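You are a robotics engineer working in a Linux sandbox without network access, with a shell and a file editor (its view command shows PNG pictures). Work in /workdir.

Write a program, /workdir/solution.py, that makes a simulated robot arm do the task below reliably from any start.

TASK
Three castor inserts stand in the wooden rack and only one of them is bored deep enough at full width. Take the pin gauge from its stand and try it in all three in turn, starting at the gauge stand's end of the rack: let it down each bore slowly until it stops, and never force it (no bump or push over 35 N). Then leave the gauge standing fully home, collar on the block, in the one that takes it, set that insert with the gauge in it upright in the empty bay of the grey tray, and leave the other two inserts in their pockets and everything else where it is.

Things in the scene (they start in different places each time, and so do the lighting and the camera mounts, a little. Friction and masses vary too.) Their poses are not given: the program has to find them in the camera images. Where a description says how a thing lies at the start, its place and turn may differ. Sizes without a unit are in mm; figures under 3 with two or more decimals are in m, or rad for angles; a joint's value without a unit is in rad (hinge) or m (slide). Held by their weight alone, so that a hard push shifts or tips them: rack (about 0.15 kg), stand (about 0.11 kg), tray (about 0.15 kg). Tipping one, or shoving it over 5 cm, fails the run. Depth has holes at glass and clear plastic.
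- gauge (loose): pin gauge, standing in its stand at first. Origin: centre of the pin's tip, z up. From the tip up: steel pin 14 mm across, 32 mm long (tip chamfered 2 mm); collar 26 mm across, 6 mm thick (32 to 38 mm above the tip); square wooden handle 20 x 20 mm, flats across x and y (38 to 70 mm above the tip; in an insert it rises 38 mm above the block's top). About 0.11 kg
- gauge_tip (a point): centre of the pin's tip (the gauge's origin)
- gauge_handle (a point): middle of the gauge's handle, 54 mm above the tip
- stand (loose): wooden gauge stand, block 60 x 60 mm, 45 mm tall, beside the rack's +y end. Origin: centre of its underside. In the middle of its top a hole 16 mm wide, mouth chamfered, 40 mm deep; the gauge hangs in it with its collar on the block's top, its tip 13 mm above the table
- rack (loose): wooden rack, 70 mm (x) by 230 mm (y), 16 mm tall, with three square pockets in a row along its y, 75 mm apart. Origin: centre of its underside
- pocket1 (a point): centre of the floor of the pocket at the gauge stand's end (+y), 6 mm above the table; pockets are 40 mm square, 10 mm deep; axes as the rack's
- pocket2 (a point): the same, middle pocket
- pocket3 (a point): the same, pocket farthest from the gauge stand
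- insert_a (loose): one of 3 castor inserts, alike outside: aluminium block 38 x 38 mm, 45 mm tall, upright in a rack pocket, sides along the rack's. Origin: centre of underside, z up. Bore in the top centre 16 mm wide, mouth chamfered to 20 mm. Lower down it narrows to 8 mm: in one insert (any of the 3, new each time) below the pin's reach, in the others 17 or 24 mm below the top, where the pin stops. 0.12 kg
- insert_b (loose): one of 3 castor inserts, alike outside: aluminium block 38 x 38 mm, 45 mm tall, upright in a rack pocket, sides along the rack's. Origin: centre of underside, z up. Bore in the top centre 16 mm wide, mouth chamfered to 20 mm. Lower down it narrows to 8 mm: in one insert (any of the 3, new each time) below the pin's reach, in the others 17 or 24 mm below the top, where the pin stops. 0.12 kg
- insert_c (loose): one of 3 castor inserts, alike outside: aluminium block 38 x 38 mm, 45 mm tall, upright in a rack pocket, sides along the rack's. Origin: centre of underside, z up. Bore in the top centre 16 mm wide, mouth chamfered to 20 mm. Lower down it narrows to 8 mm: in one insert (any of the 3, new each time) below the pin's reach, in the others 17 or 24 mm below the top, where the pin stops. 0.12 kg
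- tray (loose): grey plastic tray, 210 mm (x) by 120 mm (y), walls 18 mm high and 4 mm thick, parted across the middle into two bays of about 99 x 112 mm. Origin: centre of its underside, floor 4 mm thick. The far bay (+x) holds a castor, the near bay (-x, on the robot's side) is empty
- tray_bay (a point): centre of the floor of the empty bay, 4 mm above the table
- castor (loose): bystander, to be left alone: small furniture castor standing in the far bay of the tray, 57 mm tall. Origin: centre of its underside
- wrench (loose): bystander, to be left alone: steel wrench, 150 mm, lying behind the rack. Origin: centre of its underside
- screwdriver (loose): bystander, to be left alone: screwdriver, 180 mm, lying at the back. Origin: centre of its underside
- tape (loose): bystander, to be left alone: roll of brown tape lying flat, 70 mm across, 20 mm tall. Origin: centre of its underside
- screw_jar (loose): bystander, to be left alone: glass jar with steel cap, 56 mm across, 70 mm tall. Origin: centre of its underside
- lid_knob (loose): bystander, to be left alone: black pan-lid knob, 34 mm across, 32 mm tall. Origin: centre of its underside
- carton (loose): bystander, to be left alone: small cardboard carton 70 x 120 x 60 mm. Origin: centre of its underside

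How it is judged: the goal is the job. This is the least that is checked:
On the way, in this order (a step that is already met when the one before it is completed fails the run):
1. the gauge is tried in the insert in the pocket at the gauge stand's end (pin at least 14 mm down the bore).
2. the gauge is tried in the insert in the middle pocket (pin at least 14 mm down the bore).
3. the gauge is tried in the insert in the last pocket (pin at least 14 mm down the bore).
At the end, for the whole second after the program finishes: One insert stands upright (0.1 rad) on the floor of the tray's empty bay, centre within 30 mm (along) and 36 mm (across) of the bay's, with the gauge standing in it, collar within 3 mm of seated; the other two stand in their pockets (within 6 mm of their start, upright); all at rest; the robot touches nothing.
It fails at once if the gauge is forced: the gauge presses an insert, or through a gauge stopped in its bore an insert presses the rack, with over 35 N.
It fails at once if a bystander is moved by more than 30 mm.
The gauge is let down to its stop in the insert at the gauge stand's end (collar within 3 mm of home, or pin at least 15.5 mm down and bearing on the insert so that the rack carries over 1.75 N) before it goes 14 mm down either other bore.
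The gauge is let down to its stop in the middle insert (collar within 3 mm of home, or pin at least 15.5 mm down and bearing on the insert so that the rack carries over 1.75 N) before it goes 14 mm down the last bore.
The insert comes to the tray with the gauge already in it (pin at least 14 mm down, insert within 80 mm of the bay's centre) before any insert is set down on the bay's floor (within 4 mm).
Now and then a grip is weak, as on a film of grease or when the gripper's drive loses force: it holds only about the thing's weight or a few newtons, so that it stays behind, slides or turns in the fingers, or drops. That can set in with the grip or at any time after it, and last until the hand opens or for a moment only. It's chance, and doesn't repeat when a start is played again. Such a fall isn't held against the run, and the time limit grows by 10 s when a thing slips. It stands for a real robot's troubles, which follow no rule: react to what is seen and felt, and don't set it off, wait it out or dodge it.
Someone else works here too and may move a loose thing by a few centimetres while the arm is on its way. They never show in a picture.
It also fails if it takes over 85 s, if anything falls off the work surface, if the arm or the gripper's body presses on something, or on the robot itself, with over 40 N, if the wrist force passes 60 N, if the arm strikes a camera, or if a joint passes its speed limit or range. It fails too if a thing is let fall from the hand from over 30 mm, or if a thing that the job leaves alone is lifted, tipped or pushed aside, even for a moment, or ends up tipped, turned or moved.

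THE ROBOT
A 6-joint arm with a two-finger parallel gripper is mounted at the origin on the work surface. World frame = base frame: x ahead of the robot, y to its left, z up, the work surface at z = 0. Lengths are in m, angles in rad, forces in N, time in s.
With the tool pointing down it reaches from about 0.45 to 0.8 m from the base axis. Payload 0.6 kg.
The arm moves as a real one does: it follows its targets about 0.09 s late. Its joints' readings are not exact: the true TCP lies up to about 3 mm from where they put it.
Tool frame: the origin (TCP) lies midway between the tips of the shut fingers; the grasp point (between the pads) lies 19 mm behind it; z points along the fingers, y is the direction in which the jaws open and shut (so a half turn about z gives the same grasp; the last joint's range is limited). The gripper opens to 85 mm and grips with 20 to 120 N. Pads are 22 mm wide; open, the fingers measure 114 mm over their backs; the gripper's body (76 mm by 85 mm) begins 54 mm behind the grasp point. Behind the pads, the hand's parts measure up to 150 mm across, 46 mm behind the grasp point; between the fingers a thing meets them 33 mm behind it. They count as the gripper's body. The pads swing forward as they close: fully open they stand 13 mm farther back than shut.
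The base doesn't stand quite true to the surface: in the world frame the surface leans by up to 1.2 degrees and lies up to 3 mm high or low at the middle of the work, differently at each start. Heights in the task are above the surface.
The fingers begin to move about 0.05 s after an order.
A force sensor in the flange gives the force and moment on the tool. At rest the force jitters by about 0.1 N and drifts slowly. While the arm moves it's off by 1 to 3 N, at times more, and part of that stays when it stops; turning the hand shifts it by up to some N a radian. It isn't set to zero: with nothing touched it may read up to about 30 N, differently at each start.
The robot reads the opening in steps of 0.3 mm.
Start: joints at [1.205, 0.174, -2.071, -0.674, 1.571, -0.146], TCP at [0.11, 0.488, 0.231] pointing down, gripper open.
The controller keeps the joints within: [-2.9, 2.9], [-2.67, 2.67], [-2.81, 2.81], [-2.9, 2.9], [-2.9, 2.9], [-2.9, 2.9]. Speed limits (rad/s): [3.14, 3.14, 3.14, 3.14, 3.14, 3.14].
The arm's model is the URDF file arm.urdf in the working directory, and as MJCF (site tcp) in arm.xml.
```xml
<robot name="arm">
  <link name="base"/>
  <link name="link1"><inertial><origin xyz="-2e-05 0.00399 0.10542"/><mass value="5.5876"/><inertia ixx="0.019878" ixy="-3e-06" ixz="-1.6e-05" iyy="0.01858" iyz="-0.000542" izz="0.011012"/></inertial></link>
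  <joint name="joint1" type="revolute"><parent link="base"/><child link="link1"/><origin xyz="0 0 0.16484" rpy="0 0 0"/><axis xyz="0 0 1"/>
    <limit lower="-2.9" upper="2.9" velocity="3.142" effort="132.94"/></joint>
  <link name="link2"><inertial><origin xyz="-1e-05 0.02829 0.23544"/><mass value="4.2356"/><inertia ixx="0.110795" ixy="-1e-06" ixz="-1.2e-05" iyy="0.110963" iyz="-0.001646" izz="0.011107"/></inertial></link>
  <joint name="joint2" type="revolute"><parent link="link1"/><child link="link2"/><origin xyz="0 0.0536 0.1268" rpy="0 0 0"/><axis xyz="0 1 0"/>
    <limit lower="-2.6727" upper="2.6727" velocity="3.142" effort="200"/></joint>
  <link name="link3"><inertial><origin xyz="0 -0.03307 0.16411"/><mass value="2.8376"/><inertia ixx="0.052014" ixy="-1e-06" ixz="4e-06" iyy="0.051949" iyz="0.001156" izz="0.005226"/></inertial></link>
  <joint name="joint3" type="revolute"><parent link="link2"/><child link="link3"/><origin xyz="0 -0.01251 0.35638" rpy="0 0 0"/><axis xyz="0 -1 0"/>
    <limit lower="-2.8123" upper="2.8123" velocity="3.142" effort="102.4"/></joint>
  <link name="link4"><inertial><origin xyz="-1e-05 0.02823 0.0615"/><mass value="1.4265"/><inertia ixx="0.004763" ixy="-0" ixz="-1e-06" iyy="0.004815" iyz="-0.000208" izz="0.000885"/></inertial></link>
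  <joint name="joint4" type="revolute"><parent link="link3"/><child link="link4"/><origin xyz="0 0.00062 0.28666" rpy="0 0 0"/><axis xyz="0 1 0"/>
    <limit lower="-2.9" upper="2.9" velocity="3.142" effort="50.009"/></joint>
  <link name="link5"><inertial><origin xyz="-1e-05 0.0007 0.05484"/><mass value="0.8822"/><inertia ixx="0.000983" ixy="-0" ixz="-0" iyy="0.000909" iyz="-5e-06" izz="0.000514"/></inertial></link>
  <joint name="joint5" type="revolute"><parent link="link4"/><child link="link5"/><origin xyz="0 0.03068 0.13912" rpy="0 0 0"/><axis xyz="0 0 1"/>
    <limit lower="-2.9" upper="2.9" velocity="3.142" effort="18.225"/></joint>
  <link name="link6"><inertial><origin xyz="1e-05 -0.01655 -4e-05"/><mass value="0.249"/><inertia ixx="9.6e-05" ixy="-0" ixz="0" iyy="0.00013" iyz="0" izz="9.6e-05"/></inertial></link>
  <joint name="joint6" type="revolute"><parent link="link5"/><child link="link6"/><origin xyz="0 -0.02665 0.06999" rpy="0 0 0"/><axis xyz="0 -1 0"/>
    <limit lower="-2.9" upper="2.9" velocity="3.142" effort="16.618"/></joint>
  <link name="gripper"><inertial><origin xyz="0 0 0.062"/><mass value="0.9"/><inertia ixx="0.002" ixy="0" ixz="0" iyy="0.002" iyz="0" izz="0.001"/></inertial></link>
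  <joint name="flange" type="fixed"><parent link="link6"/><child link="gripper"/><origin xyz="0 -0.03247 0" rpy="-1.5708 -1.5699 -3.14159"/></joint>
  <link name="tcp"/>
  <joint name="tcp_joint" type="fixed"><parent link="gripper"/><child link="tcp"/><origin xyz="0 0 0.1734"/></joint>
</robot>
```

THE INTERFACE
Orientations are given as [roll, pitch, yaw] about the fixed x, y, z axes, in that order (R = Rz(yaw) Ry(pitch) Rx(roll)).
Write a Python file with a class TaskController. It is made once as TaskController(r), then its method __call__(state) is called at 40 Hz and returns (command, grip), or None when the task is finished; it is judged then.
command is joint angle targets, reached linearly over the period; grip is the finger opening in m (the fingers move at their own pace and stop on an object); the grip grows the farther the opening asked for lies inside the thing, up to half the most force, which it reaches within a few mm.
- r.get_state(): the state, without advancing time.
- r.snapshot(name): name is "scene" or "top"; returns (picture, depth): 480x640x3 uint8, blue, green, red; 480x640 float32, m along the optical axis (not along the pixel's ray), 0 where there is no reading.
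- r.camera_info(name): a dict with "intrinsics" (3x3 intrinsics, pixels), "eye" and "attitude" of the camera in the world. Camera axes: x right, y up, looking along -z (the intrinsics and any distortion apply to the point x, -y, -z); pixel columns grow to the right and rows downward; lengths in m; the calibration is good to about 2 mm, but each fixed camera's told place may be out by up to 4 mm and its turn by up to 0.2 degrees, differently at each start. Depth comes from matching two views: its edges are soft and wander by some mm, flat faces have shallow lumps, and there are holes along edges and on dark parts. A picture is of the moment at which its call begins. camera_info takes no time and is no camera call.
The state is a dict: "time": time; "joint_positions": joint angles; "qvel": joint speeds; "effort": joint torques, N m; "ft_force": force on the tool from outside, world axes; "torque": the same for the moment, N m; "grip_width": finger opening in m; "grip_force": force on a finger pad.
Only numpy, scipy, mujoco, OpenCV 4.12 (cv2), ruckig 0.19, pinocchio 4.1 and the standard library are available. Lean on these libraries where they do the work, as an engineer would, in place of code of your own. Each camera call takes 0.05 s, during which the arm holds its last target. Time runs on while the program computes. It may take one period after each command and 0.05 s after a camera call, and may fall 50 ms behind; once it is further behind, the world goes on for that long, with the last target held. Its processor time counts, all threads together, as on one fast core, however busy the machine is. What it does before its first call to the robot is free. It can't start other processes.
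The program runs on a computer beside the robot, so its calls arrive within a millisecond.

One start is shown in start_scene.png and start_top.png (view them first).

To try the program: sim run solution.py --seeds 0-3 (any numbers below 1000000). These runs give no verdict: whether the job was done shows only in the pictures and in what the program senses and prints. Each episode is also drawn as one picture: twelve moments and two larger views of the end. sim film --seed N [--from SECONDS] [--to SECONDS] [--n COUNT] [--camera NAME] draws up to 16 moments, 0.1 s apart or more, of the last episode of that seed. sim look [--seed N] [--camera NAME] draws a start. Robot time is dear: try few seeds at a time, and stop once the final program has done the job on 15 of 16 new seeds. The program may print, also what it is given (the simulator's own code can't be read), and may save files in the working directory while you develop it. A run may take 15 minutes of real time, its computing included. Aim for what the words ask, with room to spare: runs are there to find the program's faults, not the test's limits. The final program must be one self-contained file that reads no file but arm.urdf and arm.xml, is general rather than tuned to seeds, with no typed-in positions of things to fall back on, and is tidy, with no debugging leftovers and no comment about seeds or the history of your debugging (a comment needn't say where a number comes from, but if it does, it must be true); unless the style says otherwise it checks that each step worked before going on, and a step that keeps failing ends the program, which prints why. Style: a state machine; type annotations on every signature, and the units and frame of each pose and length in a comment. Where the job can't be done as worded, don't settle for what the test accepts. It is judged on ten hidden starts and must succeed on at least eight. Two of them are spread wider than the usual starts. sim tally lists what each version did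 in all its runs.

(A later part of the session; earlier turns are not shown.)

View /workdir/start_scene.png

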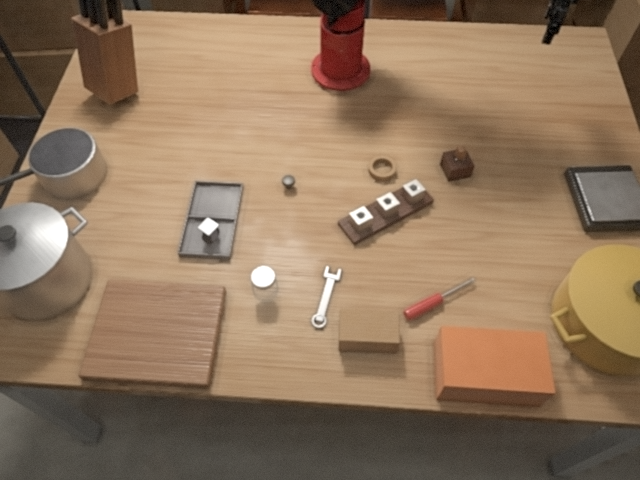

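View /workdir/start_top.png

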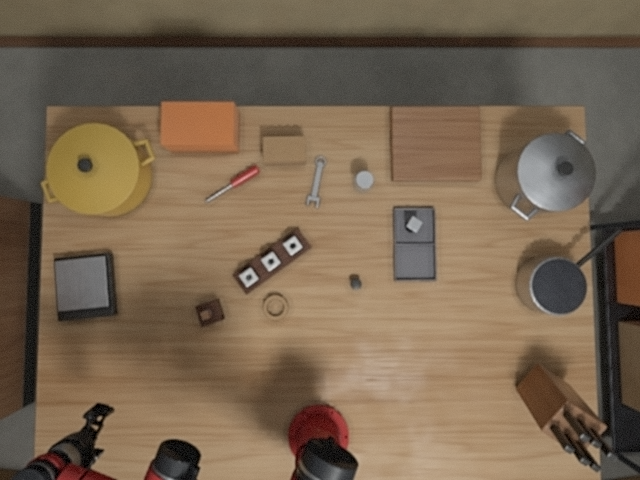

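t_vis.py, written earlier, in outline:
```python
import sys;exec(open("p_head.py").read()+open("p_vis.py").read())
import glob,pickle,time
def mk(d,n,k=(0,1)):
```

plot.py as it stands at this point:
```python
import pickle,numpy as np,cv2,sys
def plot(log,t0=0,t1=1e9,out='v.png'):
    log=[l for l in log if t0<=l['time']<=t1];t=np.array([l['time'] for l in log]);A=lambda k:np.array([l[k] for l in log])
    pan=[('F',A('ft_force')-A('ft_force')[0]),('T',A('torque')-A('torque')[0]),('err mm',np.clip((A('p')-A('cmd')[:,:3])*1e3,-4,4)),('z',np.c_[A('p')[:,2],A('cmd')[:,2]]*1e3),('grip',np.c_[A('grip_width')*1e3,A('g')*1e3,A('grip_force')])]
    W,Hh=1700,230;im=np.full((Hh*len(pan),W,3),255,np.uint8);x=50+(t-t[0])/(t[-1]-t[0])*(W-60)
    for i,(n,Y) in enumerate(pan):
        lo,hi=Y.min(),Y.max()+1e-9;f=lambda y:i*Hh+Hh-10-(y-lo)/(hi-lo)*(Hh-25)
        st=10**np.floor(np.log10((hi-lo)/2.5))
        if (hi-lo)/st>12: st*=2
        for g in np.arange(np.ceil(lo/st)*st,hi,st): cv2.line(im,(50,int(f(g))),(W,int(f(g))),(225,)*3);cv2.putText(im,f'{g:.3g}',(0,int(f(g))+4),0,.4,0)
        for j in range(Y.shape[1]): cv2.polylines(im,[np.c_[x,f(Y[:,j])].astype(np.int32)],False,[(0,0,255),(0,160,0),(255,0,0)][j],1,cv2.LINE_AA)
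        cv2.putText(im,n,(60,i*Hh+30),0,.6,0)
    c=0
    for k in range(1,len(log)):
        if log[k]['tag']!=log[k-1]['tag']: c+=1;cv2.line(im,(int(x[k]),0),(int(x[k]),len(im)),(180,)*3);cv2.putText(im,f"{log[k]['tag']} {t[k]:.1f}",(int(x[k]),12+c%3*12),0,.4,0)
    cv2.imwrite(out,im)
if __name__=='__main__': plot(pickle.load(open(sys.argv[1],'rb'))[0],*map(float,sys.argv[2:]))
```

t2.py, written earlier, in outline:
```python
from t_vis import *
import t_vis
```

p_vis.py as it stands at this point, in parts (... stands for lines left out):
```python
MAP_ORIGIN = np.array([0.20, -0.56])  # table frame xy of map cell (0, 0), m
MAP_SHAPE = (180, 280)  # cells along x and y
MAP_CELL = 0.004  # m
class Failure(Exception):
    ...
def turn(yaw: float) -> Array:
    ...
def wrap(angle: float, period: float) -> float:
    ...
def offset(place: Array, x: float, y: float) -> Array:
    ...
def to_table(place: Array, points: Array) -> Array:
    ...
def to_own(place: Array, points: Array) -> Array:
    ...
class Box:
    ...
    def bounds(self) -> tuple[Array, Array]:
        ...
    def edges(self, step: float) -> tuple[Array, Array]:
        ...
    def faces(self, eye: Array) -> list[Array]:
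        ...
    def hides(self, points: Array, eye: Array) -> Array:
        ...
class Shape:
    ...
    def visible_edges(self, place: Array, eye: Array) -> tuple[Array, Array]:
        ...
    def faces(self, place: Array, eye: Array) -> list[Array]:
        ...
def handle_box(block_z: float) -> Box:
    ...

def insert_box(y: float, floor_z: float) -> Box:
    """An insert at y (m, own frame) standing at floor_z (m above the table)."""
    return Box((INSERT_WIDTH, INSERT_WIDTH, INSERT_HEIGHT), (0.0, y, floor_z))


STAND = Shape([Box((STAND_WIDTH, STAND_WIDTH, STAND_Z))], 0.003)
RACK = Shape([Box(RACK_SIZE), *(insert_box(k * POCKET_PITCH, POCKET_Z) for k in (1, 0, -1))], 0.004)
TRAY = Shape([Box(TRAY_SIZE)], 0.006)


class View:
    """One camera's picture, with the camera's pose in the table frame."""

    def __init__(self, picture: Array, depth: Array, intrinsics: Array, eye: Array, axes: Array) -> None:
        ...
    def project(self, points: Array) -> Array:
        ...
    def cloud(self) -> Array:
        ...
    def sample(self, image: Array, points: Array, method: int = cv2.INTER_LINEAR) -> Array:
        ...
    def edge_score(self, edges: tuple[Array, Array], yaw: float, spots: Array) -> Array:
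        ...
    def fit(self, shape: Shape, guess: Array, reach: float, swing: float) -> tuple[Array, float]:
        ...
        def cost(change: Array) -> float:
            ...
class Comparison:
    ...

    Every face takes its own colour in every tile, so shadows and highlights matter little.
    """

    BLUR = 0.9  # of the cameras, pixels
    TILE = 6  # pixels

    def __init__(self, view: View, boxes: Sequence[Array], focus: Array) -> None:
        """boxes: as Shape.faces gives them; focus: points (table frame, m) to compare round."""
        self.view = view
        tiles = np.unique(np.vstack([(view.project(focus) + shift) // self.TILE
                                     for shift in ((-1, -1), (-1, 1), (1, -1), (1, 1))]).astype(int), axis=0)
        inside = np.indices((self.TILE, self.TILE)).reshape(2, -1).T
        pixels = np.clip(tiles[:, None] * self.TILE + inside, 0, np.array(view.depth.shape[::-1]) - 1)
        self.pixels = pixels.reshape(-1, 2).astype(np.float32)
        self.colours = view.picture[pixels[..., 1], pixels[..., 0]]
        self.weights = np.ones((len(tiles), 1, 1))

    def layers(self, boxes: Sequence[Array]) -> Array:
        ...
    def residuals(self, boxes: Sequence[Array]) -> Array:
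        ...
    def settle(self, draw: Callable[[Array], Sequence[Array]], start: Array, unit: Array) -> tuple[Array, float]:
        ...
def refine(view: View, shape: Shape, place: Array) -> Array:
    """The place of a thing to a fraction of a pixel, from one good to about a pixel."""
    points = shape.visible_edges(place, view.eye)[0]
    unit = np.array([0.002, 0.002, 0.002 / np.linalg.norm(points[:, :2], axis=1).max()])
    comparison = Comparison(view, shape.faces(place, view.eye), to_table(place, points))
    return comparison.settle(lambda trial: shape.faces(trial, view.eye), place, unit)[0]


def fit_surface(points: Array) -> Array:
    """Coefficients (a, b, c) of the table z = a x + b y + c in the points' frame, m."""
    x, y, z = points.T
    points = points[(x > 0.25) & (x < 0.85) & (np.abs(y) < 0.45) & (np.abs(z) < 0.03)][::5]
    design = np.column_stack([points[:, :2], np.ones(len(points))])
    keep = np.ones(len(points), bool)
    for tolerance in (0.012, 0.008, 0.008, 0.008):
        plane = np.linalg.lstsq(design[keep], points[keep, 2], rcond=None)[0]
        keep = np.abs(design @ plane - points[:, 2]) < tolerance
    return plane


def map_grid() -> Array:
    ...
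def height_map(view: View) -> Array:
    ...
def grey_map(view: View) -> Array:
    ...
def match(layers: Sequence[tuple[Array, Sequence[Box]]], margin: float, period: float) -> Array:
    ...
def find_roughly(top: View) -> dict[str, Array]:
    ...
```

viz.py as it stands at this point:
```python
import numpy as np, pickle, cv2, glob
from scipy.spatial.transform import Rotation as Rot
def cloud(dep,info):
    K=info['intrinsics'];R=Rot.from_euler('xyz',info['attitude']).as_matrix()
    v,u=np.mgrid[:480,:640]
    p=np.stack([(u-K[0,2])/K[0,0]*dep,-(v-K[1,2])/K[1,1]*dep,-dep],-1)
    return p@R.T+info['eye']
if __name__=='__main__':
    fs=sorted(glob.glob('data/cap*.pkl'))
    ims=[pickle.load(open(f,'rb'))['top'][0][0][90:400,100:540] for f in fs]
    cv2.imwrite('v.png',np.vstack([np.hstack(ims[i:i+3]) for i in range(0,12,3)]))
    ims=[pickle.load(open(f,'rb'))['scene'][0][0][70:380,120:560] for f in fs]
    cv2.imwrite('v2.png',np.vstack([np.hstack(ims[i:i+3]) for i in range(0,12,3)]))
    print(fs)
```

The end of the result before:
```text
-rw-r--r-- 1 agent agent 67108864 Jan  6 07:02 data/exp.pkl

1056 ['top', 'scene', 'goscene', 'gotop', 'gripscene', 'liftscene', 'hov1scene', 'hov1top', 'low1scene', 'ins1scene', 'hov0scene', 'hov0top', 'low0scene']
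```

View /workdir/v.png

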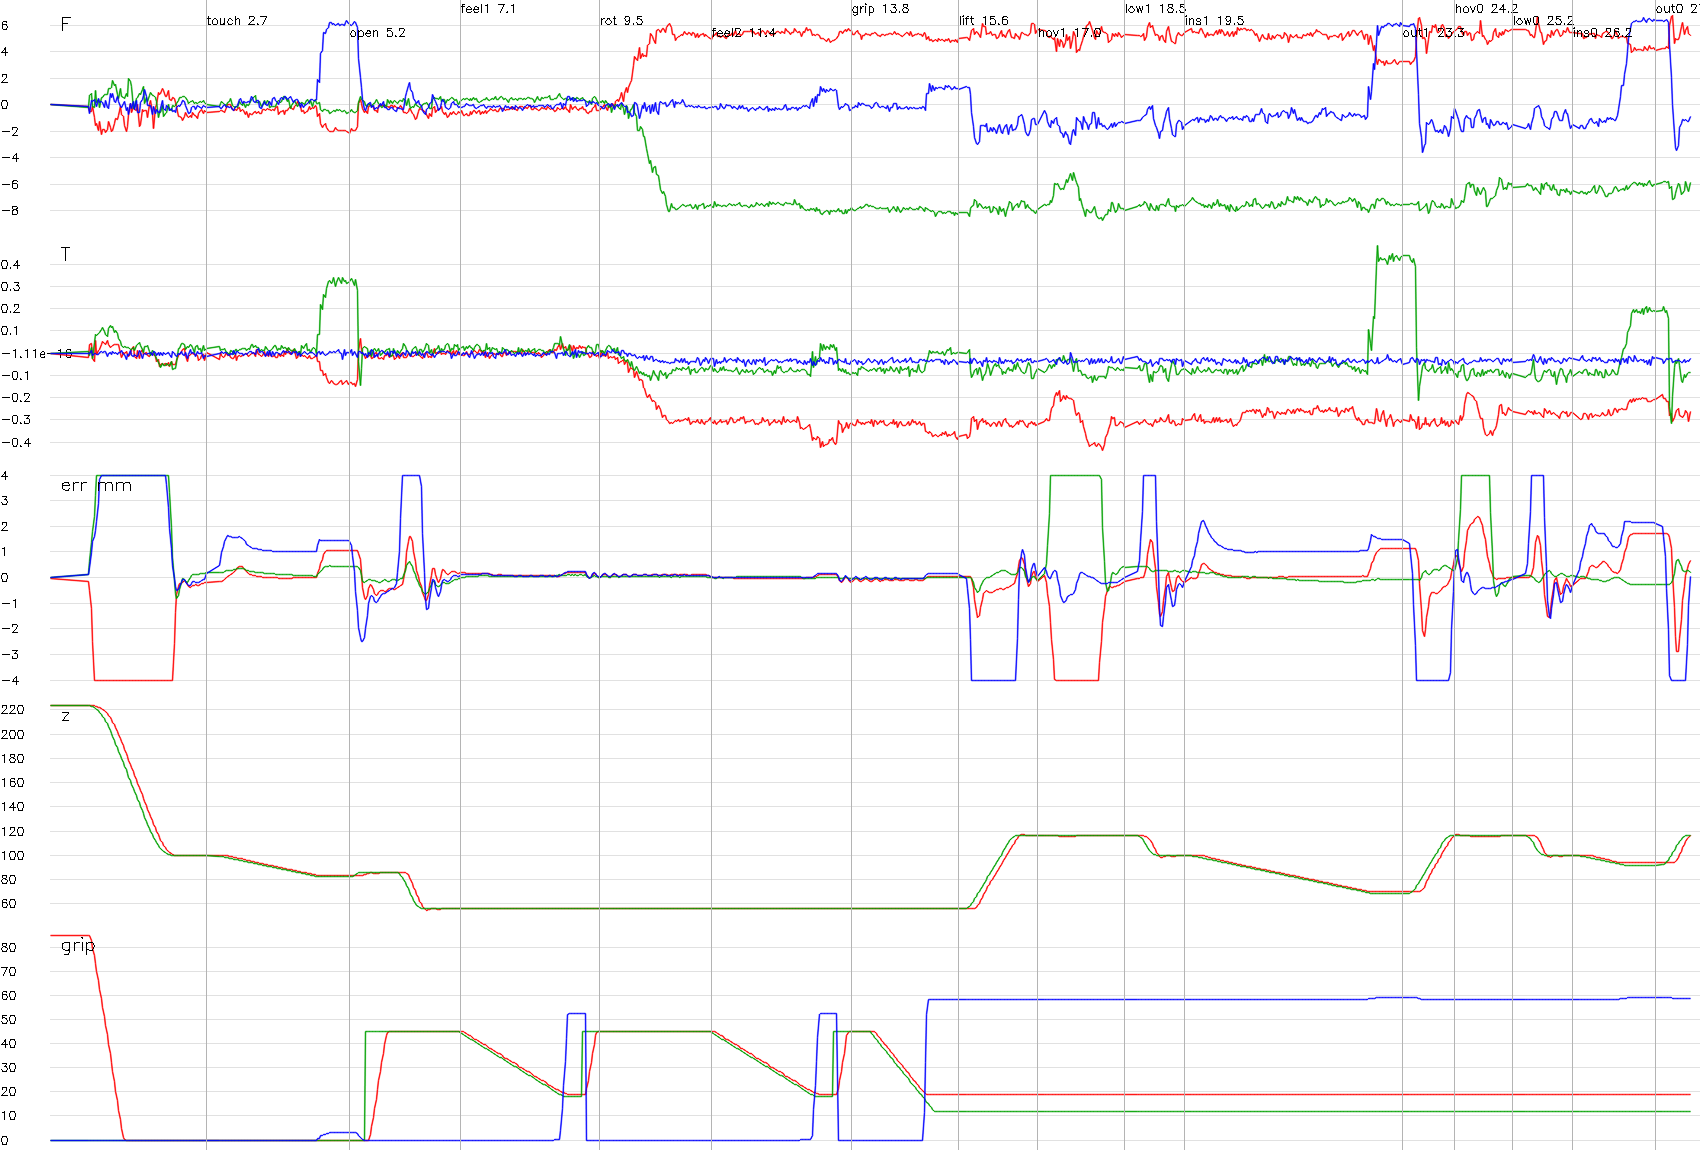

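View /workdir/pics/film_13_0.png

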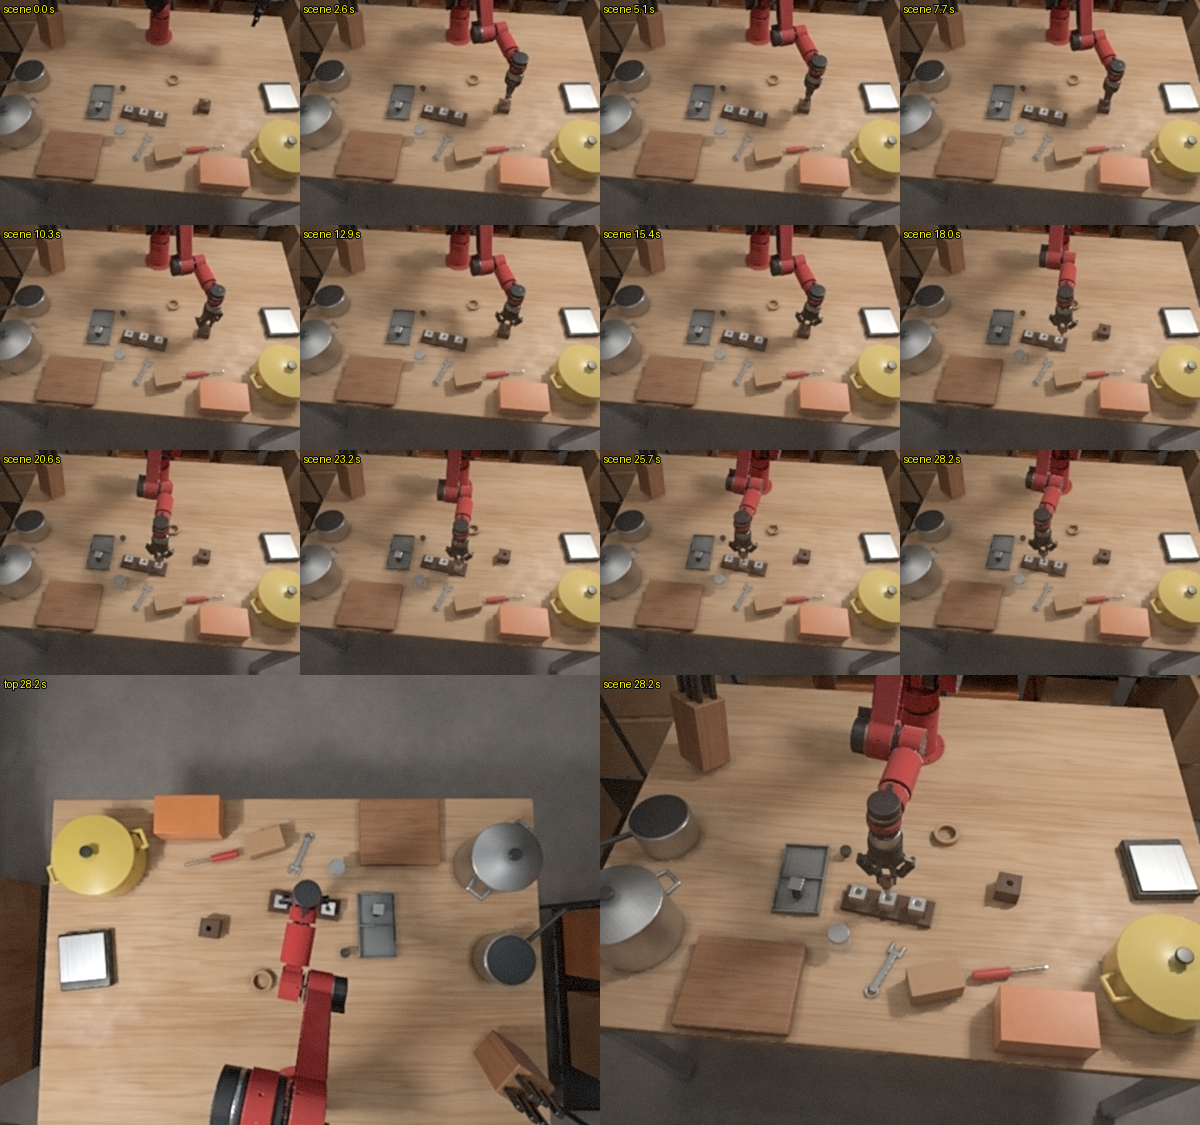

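```bash
cd /workdir; cat > t3.py <<'E'
from t_vis import *
np.set_printoptions(suppress=True,linewidth=200,precision=4)
log,pics=pickle.load(open('data/exp0.pkl','rb'))
ims=[]
for k,p in pics.items():
    if 'scene' not in k: continue
    v=View(*p[:5]);a,sa=v.fit(STAND,np.array([.511,.268,-.16]),.05,.4);b,sb=v.fit(RACK,np.array([.5837,-.0326,-.149]),.05,.3)
    print(k,a,round(sa,2),refine(v,STAND,a),b,round(sb,2),refine(v,RACK,b))
    if p[5] is not None:
        c=v.project(p[5][:3]-[0,0,.01]);im=cv2.getRectSubPix(v.picture,(70,70),tuple(map(float,c)))
        ims.append(cv2.resize((255*(im/255)**.7).astype(np.uint8),None,fx=6,fy=6,interpolation=cv2.INTER_CUBIC))
cv2.imwrite('v2.png',np.vstack([np.hstack(ims[:4]),np.hstack(ims[4:8])]))
E
python t3.py; python plot.py data/exp0.pkl 7.2 9.6
```

View /workdir/v2.png

View /workdir/v.png

```text
scene [ 0.5108  0.2682 -0.1586] 3.78 [ 0.511   0.2678 -0.1609] [ 0.5834 -0.0324 -0.1477] 3.82 [ 0.5837 -0.0326 -0.1482]
goscene [ 0.5104  0.2683 -0.153 ] 3.89 [ 0.511   0.2678 -0.1587] [ 0.5829 -0.0324 -0.1456] 3.78 [ 0.5835 -0.0326 -0.1461]
gripscene [ 0.51    0.2686 -0.1678] 3.7 [ 0.5114  0.2674 -0.1542] [ 0.5831 -0.0323 -0.1473] 3.83 [ 0.5836 -0.0325 -0.1483]
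liftscene [ 0.5108  0.2681 -0.1617] 3.9 [ 0.511   0.2679 -0.159 ] [ 0.583  -0.0324 -0.1466] 3.73 [ 0.5835 -0.0325 -0.1469]
hov1scene [ 0.5107  0.2681 -0.1627] 3.86 [ 0.511   0.268  -0.1547] [ 0.5832 -0.0326 -0.1484] 3.82 [ 0.5836 -0.0325 -0.1474]
low1scene [ 0.5107  0.2681 -0.164 ] 3.88 [ 0.511   0.268  -0.1555] [ 0.5833 -0.0326 -0.1498] 3.82 [ 0.5835 -0.0325 -0.1479]
ins1scene [ 0.5106  0.2682 -0.1576] 3.93 [ 0.5109  0.2679 -0.1588] [ 0.5831 -0.0325 -0.1459] 3.61 [ 0.5835 -0.0327 -0.1484]
hov0scene [ 0.5106  0.2681 -0.1599] 3.95 [ 0.5109  0.2679 -0.1608] [ 0.5832 -0.0328 -0.1487] 3.78 [ 0.5835 -0.0328 -0.1464]
low0scene [ 0.5106  0.2681 -0.1618] 3.96 [ 0.511  0.268 -0.155] [ 0.5833 -0.0327 -0.1472] 3.7 [ 0.5835 -0.0329 -0.1459]
```

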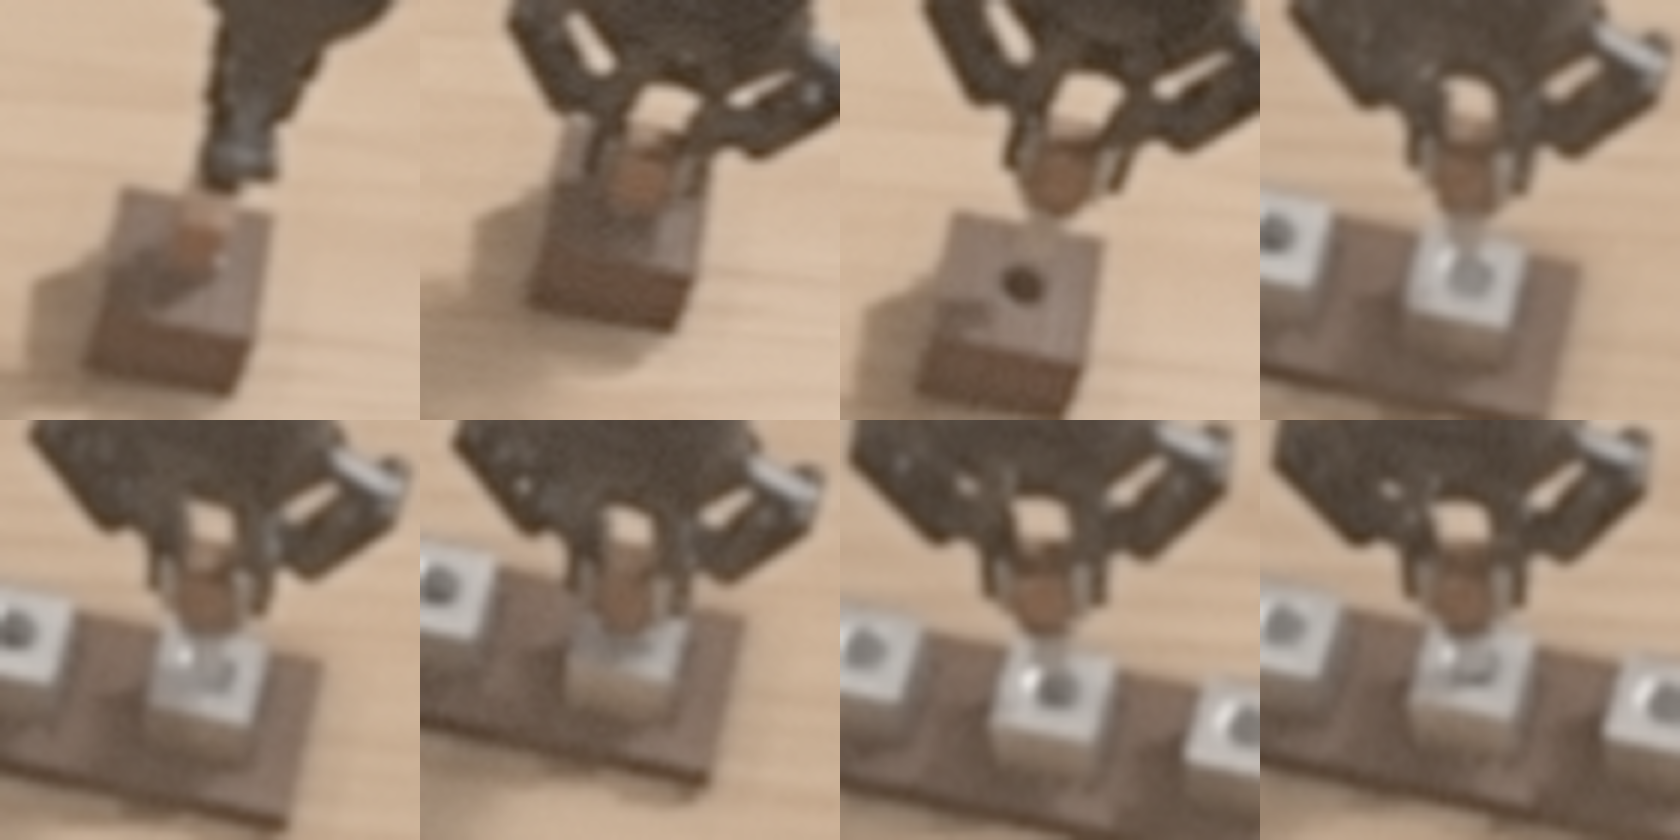

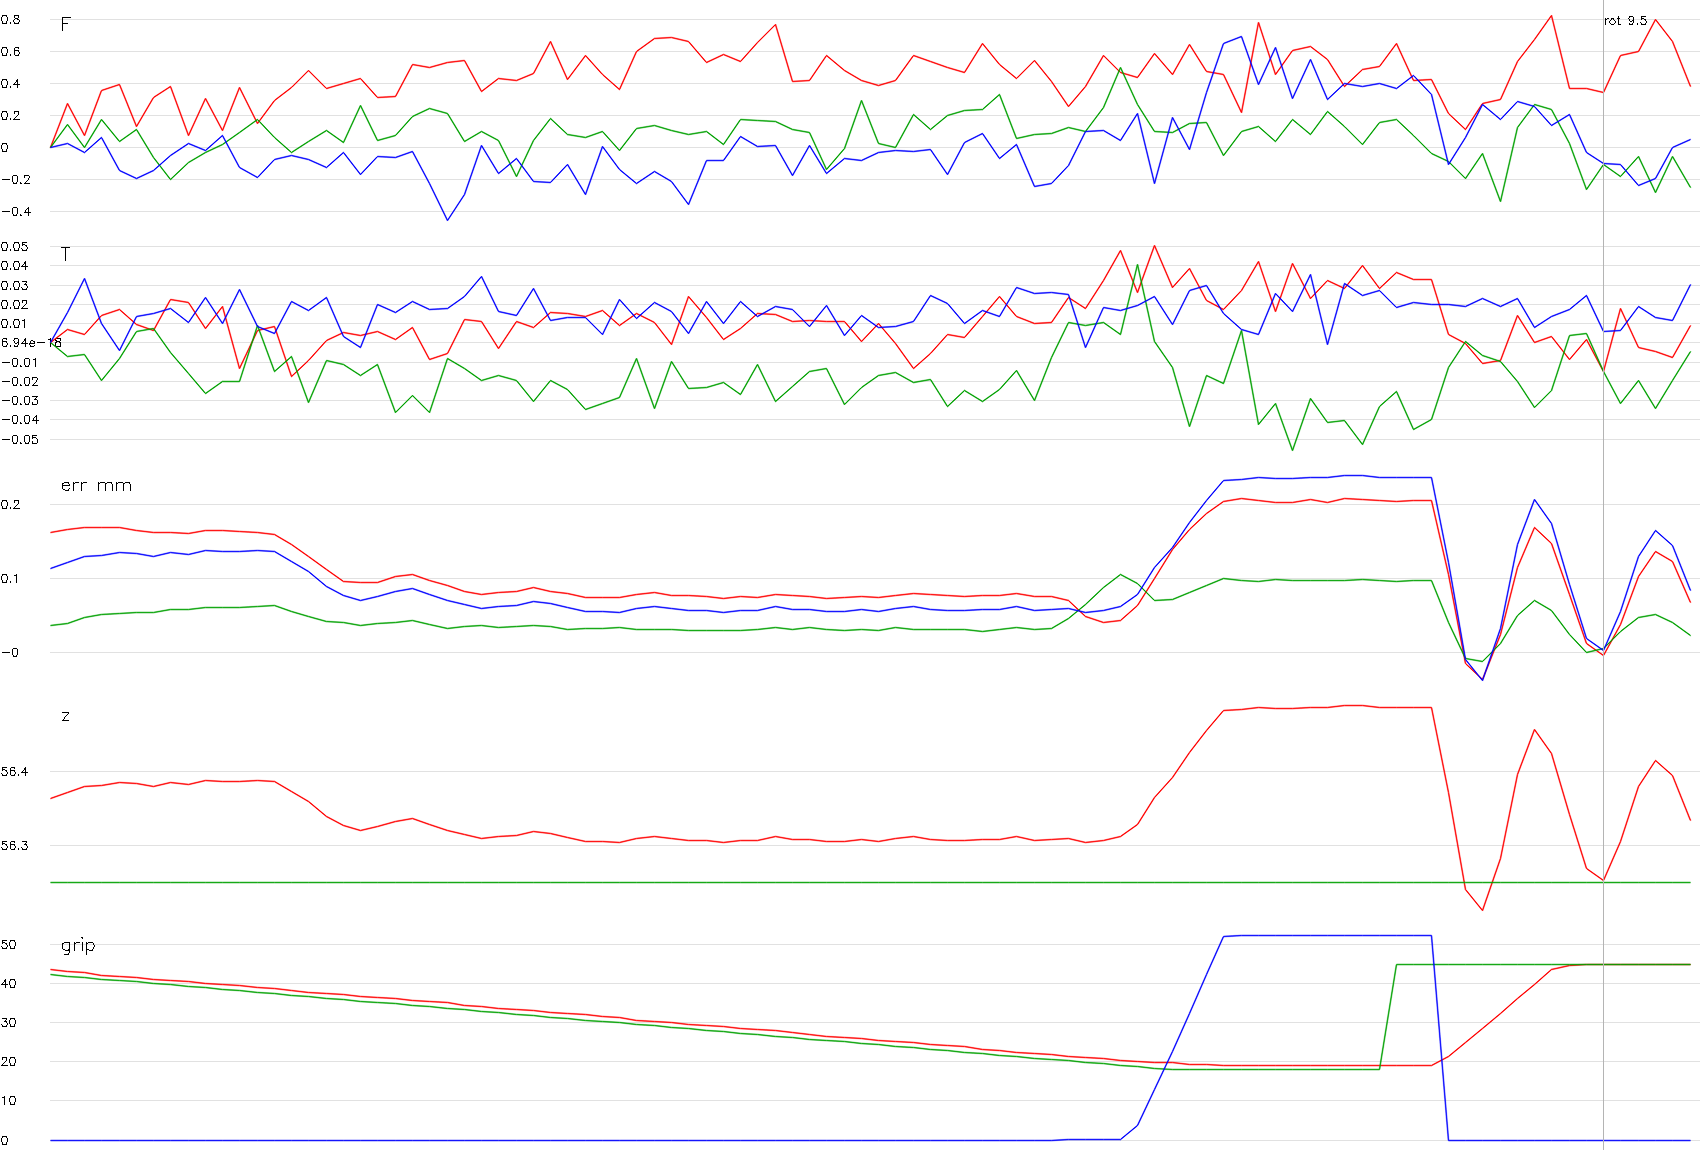

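```bash
cd /workdir; python - <<'E'
import pickle,numpy as np
np.set_printoptions(suppress=True,precision=2,linewidth=200)
log,_=pickle.load(open('data/exp0.pkl','rb'))
for a,b in((8.45,8.85),(12.8,13.15),(22.6,23.0),(26.7,27.4)):
    L=[l for l in log if a<=l['time']<=b];z=[l for l in log if a-.2<=l['time']<=a]
    f0=np.mean([l['ft_force'] for l in z],0);t0=np.mean([l['torque'] for l in z],0)
    for l in L:
        T=l['torque']-t0
        print(f"{l['time']:.3f} w{l['grip_width']*1e3:.1f} gf{l['grip_force']:.3f}",l['ft_force']-f0,np.array([-T[1],T[0]])/.2,l['p']*1e3,(l['p']-l['cmd'][:3])*1e3)
    print()
E
```

```text
8.458 w24.9 gf0.000 [0.09 0.14 0.04] [-0.   -0.11] [517.58 267.68  56.31] [0.08 0.03 0.06]
8.483 w24.6 gf0.000 [0.05 0.04 0.05] [-0.01 -0.07] [517.58 267.68  56.31] [0.08 0.03 0.06]
8.508 w24.2 gf0.000 [ 0.02  0.13 -0.1 ] [ 0.06 -0.02] [517.58 267.68  56.31] [0.08 0.03 0.06]
8.533 w23.9 gf0.000 [-0.02  0.16  0.09] [ 0.02 -0.03] [517.58 267.68  56.31] [0.08 0.03 0.06]
8.558 w23.2 gf0.000 [0.16 0.17 0.15] [0.05 0.02] [517.58 267.68  56.31] [0.08 0.03 0.06]
8.583 w22.8 gf0.000 [ 0.03  0.26 -0.  ] [0.01 0.08] [517.58 267.68  56.31] [0.08 0.03 0.06]
8.608 w22.5 gf0.000 [-0.05 -0.01  0.08] [-0.03  0.02] [517.58 267.68  56.31] [0.08 0.03 0.06]
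8.633 w22.2 gf0.000 [ 0.06  0.02 -0.18] [0.04 0.01] [517.58 267.68  56.31] [0.08 0.03 0.06]
8.658 w21.8 gf0.000 [-0.07  0.02 -0.16] [-0.07  0.01] [517.58 267.68  56.31] [0.08 0.03 0.06]
8.683 w21.5 gf0.083 [-0.23  0.06 -0.05] [-0.16  0.07] [517.57 267.7   56.31] [0.07 0.05 0.06]
8.708 w21.1 gf0.054 [-0.11  0.03  0.17] [-0.15  0.05] [517.55 267.71  56.3 ] [0.05 0.07 0.05]
8.733 w20.8 gf0.051 [0.09 0.18 0.17] [-0.16  0.12] [517.54 267.74  56.31] [0.04 0.09 0.06]
8.758 w20.5 gf0.041 [-0.02  0.43  0.11] [-0.13  0.19] [517.54 267.76  56.31] [0.04 0.11 0.06]
8.783 w20.1 gf3.819 [-0.05  0.2   0.28] [-0.31  0.09] [517.57 267.74  56.33] [0.06 0.09 0.08]
8.808 w19.8 gf12.926 [ 0.1   0.03 -0.16] [-0.11  0.21] [517.6  267.72  56.37] [0.1  0.07 0.12]
8.833 w19.8 gf22.725 [-0.03  0.02  0.25] [-0.04  0.1 ] [517.64 267.72  56.39] [0.14 0.07 0.14]

12.808 w24.6 gf0.000 [ 0.25  0.36 -0.06] [0.02 0.  ] [517.42 267.71  56.26] [-0.05  0.05  0.01]
12.833 w24.2 gf0.000 [ 0.06 -0.04  0.01] [ 0.02 -0.05] [517.42 267.71  56.26] [-0.05  0.05  0.01]
12.858 w23.9 gf0.000 [-0.03 -0.03 -0.22] [-0.03  0.1 ] [517.42 267.71  56.26] [-0.05  0.05  0.01]
12.883 w23.2 gf0.000 [ 0.04  0.04 -0.  ] [ 0.02 -0.04] [517.43 267.71  56.26] [-0.04  0.05  0.01]
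12.908 w22.8 gf0.071 [-0.1  -0.38 -0.03] [-0.01 -0.17] [517.43 267.68  56.26] [-0.04  0.02  0.01]
12.933 w22.5 gf0.075 [-0.31 -0.15  0.06] [-0.02 -0.15] [517.43 267.64  56.25] [-0.04 -0.02  0.  ]
12.958 w22.2 gf0.067 [ 0.08 -0.37  0.14] [-0.04 -0.2 ] [517.44 267.62  56.25] [-0.03 -0.04 -0.  ]
12.983 w21.8 gf0.035 [-0.01 -0.42  0.11] [-0.02 -0.17] [517.45 267.61  56.25] [-0.02 -0.04 -0.  ]
13.008 w21.5 gf0.001 [ 0.33 -0.53  0.17] [ 0.03 -0.15] [517.45 267.62  56.26] [-0.02 -0.04  0.01]
13.033 w21.1 gf0.004 [ 0.1  -0.44  0.08] [ 0.09 -0.14] [517.45 267.62  56.26] [-0.02 -0.03  0.01]
13.058 w20.8 gf0.004 [ 0.22 -0.5  -0.04] [ 0.08 -0.1 ] [517.46 267.63  56.26] [-0.01 -0.03  0.01]
13.083 w20.5 gf0.004 [ 0.22 -0.35  0.32] [ 0.13 -0.19] [517.45 267.63  56.26] [-0.02 -0.03  0.01]
13.108 w20.1 gf1.957 [-0.22 -0.44  0.71] [-0.44 -0.45] [517.46 267.6   56.26] [-0.01 -0.06  0.01]
13.133 w19.8 gf12.800 [-0.19 -0.39  0.09] [-0.07 -0.37] [517.46 267.61  56.3 ] [-0.01 -0.05  0.05]

22.608 w19.1 gf58.589 [-0.5  -0.29 -0.03] [ 0.03 -0.14] [600.79  41.83  71.04] [ 0.06 -0.13  1.04]
22.633 w19.1 gf58.589 [-0.17 -0.41 -0.33] [ 0.03 -0.07] [600.79  41.84  70.79] [ 0.06 -0.12  1.04]
22.658 w19.1 gf58.589 [-0.18 -0.41 -0.11] [ 0.1  -0.04] [600.79  41.85  70.54] [ 0.06 -0.11  1.04]
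22.683 w19.1 gf58.860 [-0.87 -0.62  2.2 ] [-0.89 -0.1 ] [600.87  41.83  70.38] [ 0.14 -0.13  1.13]
22.708 w19.1 gf58.826 [-0.19 -0.27  1.22] [-0.58 -0.09] [601.08  41.85  70.43] [ 0.34 -0.11  1.43]
22.733 w19.1 gf58.833 [-0.55 -0.08  1.83] [-0.43 -0.1 ] [601.29  41.86  70.41] [ 0.55 -0.1   1.66]
22.758 w19.1 gf58.972 [-1.34 -0.06  3.92] [-1.18 -0.12] [601.42  41.86  70.34] [ 0.68 -0.1   1.59]
22.783 w19.1 gf58.972 [-0.96 -0.31  3.49] [-1.15 -0.12] [601.57  41.85  70.34] [ 0.84 -0.1   1.59]
22.808 w19.1 gf59.163 [-2.09  0.31  5.5 ] [-2.33  0.21] [601.71  41.88  70.29] [ 0.97 -0.08  1.54]
22.833 w19.1 gf59.312 [-2.39  0.42  6.82] [-2.8   0.13] [601.74  41.9   70.25] [ 1.01 -0.06  1.5 ]
22.858 w19.1 gf59.302 [-2.03  0.27  6.05] [-2.44 -0.06] [601.78  41.9   70.26] [ 1.04 -0.05  1.51]
22.883 w19.1 gf59.320 [-2.1   0.27  6.46] [-2.51 -0.08] [601.85  41.89  70.25] [ 1.11 -0.06  1.5 ]
22.908 w19.1 gf59.321 [-2.29  0.41  6.71] [-2.47  0.07] [601.86  41.89  70.24] [ 1.12 -0.07  1.49]
22.933 w19.1 gf59.319 [-2.2   0.38  6.65] [-2.46  0.16] [601.86  41.88  70.25] [ 1.12 -0.07  1.5 ]
22.958 w19.1 gf59.336 [-2.5   0.33  6.82] [-2.51  0.02] [601.87  41.89  70.24] [ 1.13 -0.06  1.49]
22.983 w19.1 gf59.341 [-2.14 -0.01  6.75] [-2.44 -0.19] [601.86  41.9   70.25] [ 1.12 -0.06  1.5 ]

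26.708 w19.1 gf58.586 [ 0.15 -0.05 -0.08] [0.1  0.06] [592.79 -32.37  97.49] [ 0.61 -0.15  1.74]
26.733 w19.1 gf58.585 [ 0.19 -0.35  0.09] [ 0.1  -0.01] [592.79 -32.38  97.21] [ 0.62 -0.15  1.71]
26.758 w19.1 gf58.587 [ 0.28 -0.52 -0.08] [-0.07 -0.  ] [592.75 -32.37  96.91] [ 0.57 -0.14  1.66]
26.783 w19.1 gf58.586 [ 0.32 -0.55  0.29] [0.05 0.02] [592.68 -32.35  96.57] [ 0.5  -0.13  1.57]
26.808 w19.1 gf58.586 [ 0.17 -0.35  0.2 ] [0.07 0.13] [592.59 -32.33  96.21] [ 0.42 -0.1   1.46]
26.833 w19.1 gf58.586 [ 0.01 -0.3   0.33] [ 0.04 -0.01] [592.51 -32.31  95.86] [ 0.33 -0.08  1.36]
26.858 w19.1 gf58.586 [-0.26 -0.28  0.17] [-0.01  0.01] [592.44 -32.28  95.53] [ 0.26 -0.05  1.28]
26.883 w19.1 gf58.586 [-0.23 -0.26  0.22] [-0.07  0.01] [592.4  -32.25  95.23] [ 0.22 -0.03  1.23]
26.908 w19.1 gf58.586 [0.1  0.15 0.08] [-0.01  0.17] [592.37 -32.23  94.95] [ 0.19 -0.01  1.2 ]
26.933 w19.1 gf58.587 [0.34 0.23 0.11] [0.03 0.15] [592.35 -32.22  94.67] [ 0.18 -0.    1.17]
26.958 w19.1 gf58.590 [-0.02  0.02  0.48] [0.05 0.06] [592.34 -32.23  94.41] [ 0.17 -0.    1.16]
26.983 w19.1 gf58.612 [-0.25 -0.17  0.95] [-0.08  0.14] [592.37 -32.24  94.19] [ 0.2  -0.01  1.19]
27.008 w19.1 gf58.681 [-0.11 -0.04  1.89] [-0.28  0.14] [592.47 -32.25  94.08] [ 0.3  -0.03  1.33]
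27.033 w19.1 gf58.742 [-0.11 -0.01  2.73] [-0.34  0.16] [592.67 -32.29  94.08] [ 0.5  -0.07  1.58]
27.058 w19.1 gf58.807 [-0.09  0.09  2.77] [-0.55  0.14] [592.92 -32.33  94.14] [ 0.75 -0.11  1.89]
27.083 w19.1 gf58.892 [-0.18 -0.09  3.57] [-0.55  0.14] [593.16 -32.37  94.17] [ 0.98 -0.15  2.17]
27.108 w19.1 gf59.011 [-0.09  0.27  4.4 ] [-0.65  0.13] [593.36 -32.41  94.19] [ 1.19 -0.18  2.19]
27.133 w19.1 gf59.127 [-0.59 -0.03  5.33] [-0.91  0.22] [593.55 -32.44  94.18] [ 1.37 -0.22  2.18]
27.158 w19.1 gf59.233 [-0.63  0.03  6.26] [-0.96  0.29] [593.73 -32.47  94.17] [ 1.55 -0.25  2.17]
27.183 w19.1 gf59.334 [-0.7   0.26  7.01] [-1.06  0.35] [593.84 -32.49  94.17] [ 1.67 -0.27  2.17]
27.208 w19.1 gf59.407 [-1.27  0.39  7.42] [-1.33  0.28] [593.87 -32.5   94.15] [ 1.69 -0.28  2.15]
27.233 w19.1 gf59.431 [-1.17  0.51  7.54] [-1.43  0.38] [593.87 -32.49  94.14] [ 1.7  -0.27  2.14]
27.258 w19.1 gf59.433 [-0.93  0.51  7.58] [-1.36  0.32] [593.88 -32.5   94.14] [ 1.71 -0.27  2.14]
27.283 w19.1 gf59.431 [-1.12  0.46  7.63] [-1.43  0.38] [593.88 -32.5   94.14] [ 1.7  -0.27  2.14]
27.308 w19.1 gf59.430 [-1.09  0.3   7.59] [-1.36  0.37] [593.88 -32.5   94.14] [ 1.7  -0.28  2.14]
27.333 w19.1 gf59.434 [-1.05  0.49  7.53] [-1.38  0.39] [593.88 -32.5   94.14] [ 1.71 -0.28  2.14]
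27.358 w19.1 gf59.434 [-1.08  0.39  7.57] [-1.34  0.35] [593.88 -32.5   94.14] [ 1.71 -0.27  2.14]
27.383 w19.1 gf59.433 [-1.15  0.46  7.65] [-1.44  0.4 ] [593.88 -32.5   94.14] [ 1.7  -0.27  2.14]
```

```bash
cd /workdir; python - <<'E'
s=open('p_vis.py').read()
s=s.replace('def __init__(self, view: View, boxes: Sequence[Array], focus: Array) -> None:\n        """boxes: as Shape.faces gives them; focus: points (table frame, m) to compare round."""','def __init__(self, view: View, focus: Array) -> None:\n        """focus: the points (table frame, m) round which to compare."""')
s=s.replace('Comparison(view, shape.faces(place, view.eye), to_table(place, points))','Comparison(view, to_table(place, points))')
s=s.replace('''def fit_surface''','''def fit_stand(view: View, place: Array) -> tuple[Array, Array]:
    """Refined place of the stand with the gauge in it, and the misfit of each of HANDLE_YAWS."""
    def draw(value: Array) -> list[Array]:
        return STAND.faces(value[:3], view.eye) + HANDLE.faces(value[[0, 1, 3]], view.eye)

    def misfits(stand: Array) -> Array:
        comparison = Comparison(view, to_table(stand, HANDLE.visible_edges(stand, view.eye)[0]))
        rests = np.array([comparison.residuals(draw(np.append(stand, yaw))) for yaw in HANDLE_YAWS])
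        grey = rests.mean(-1, keepdims=True)  # the collar's glints are grey, the handle is not
        return np.log1p((np.mean((rests - grey) ** 2, -1) + 0.03 * grey[..., 0] ** 2) / 10).sum((1, 2))

    focus = np.vstack([shape.visible_edges(place, view.eye)[0] for shape in (STAND, HANDLE)])
    start = np.append(place, HANDLE_YAWS[misfits(place).argmin()])
    stand = Comparison(view, to_table(place, focus)).settle(draw, start, np.array([0.002, 0.002, 0.05, 0.2]))[0][:3]
    return stand, misfits(stand)


def fit_surface''')
s=s.replace('RACK = Shape','HANDLE = Shape([handle_box(STAND_Z)], 0.003)\nHANDLE_YAWS = np.radians(np.arange(-45, 45, 5))\nRACK = Shape')
open('p_vis.py','w').write(s)
E
cat > t4.py <<'E'
from t2 import *
np.set_printoptions(suppress=True,linewidth=200,precision=1)
row=[]
for f in sorted(glob.glob('data/cap*.pkl')):
    vs=load(f);r=find_roughly(vs[0]);o=[]
    for v in vs:
        o.append(fit_stand(v,v.fit(STAND,r['stand'],.021,.2)[0]))
    y=HANDLE_YAWS[(o[0][1]+o[1][1]).argmin()]
    print([round(np.degrees(HANDLE_YAWS[m.argmin()])) for _,m in o],round(np.degrees(y)),[np.ptp(m).round() for _,m in o], round(o[0][0][2]*57))
E
python t4.py
```

```text
[-15, -15] -15 [np.float64(24.0), np.float64(51.0)] 1
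[0, 10] 5 [np.float64(19.0), np.float64(48.0)] 15
[-10, -15] -10 [np.float64(20.0), np.float64(25.0)] -8
[-15, -25] -20 [np.float64(25.0), np.float64(31.0)] 2
[-20, -30] -30 [np.float64(13.0), np.float64(29.0)] -15
[20, 10] 10 [np.float64(14.0), np.float64(31.0)] 2
[-35, -30] -30 [np.float64(19.0), np.float64(27.0)] -28
[-10, -10] -10 [np.float64(23.0), np.float64(35.0)] -4
[-5, 5] 0 [np.float64(31.0), np.float64(24.0)] -23
[30, 30] 30 [np.float64(7.0), np.float64(19.0)] 6
[15, 15] 15 [np.float64(17.0), np.float64(47.0)] 13
[35, 40] 40 [np.float64(16.0), np.float64(20.0)] 22
```

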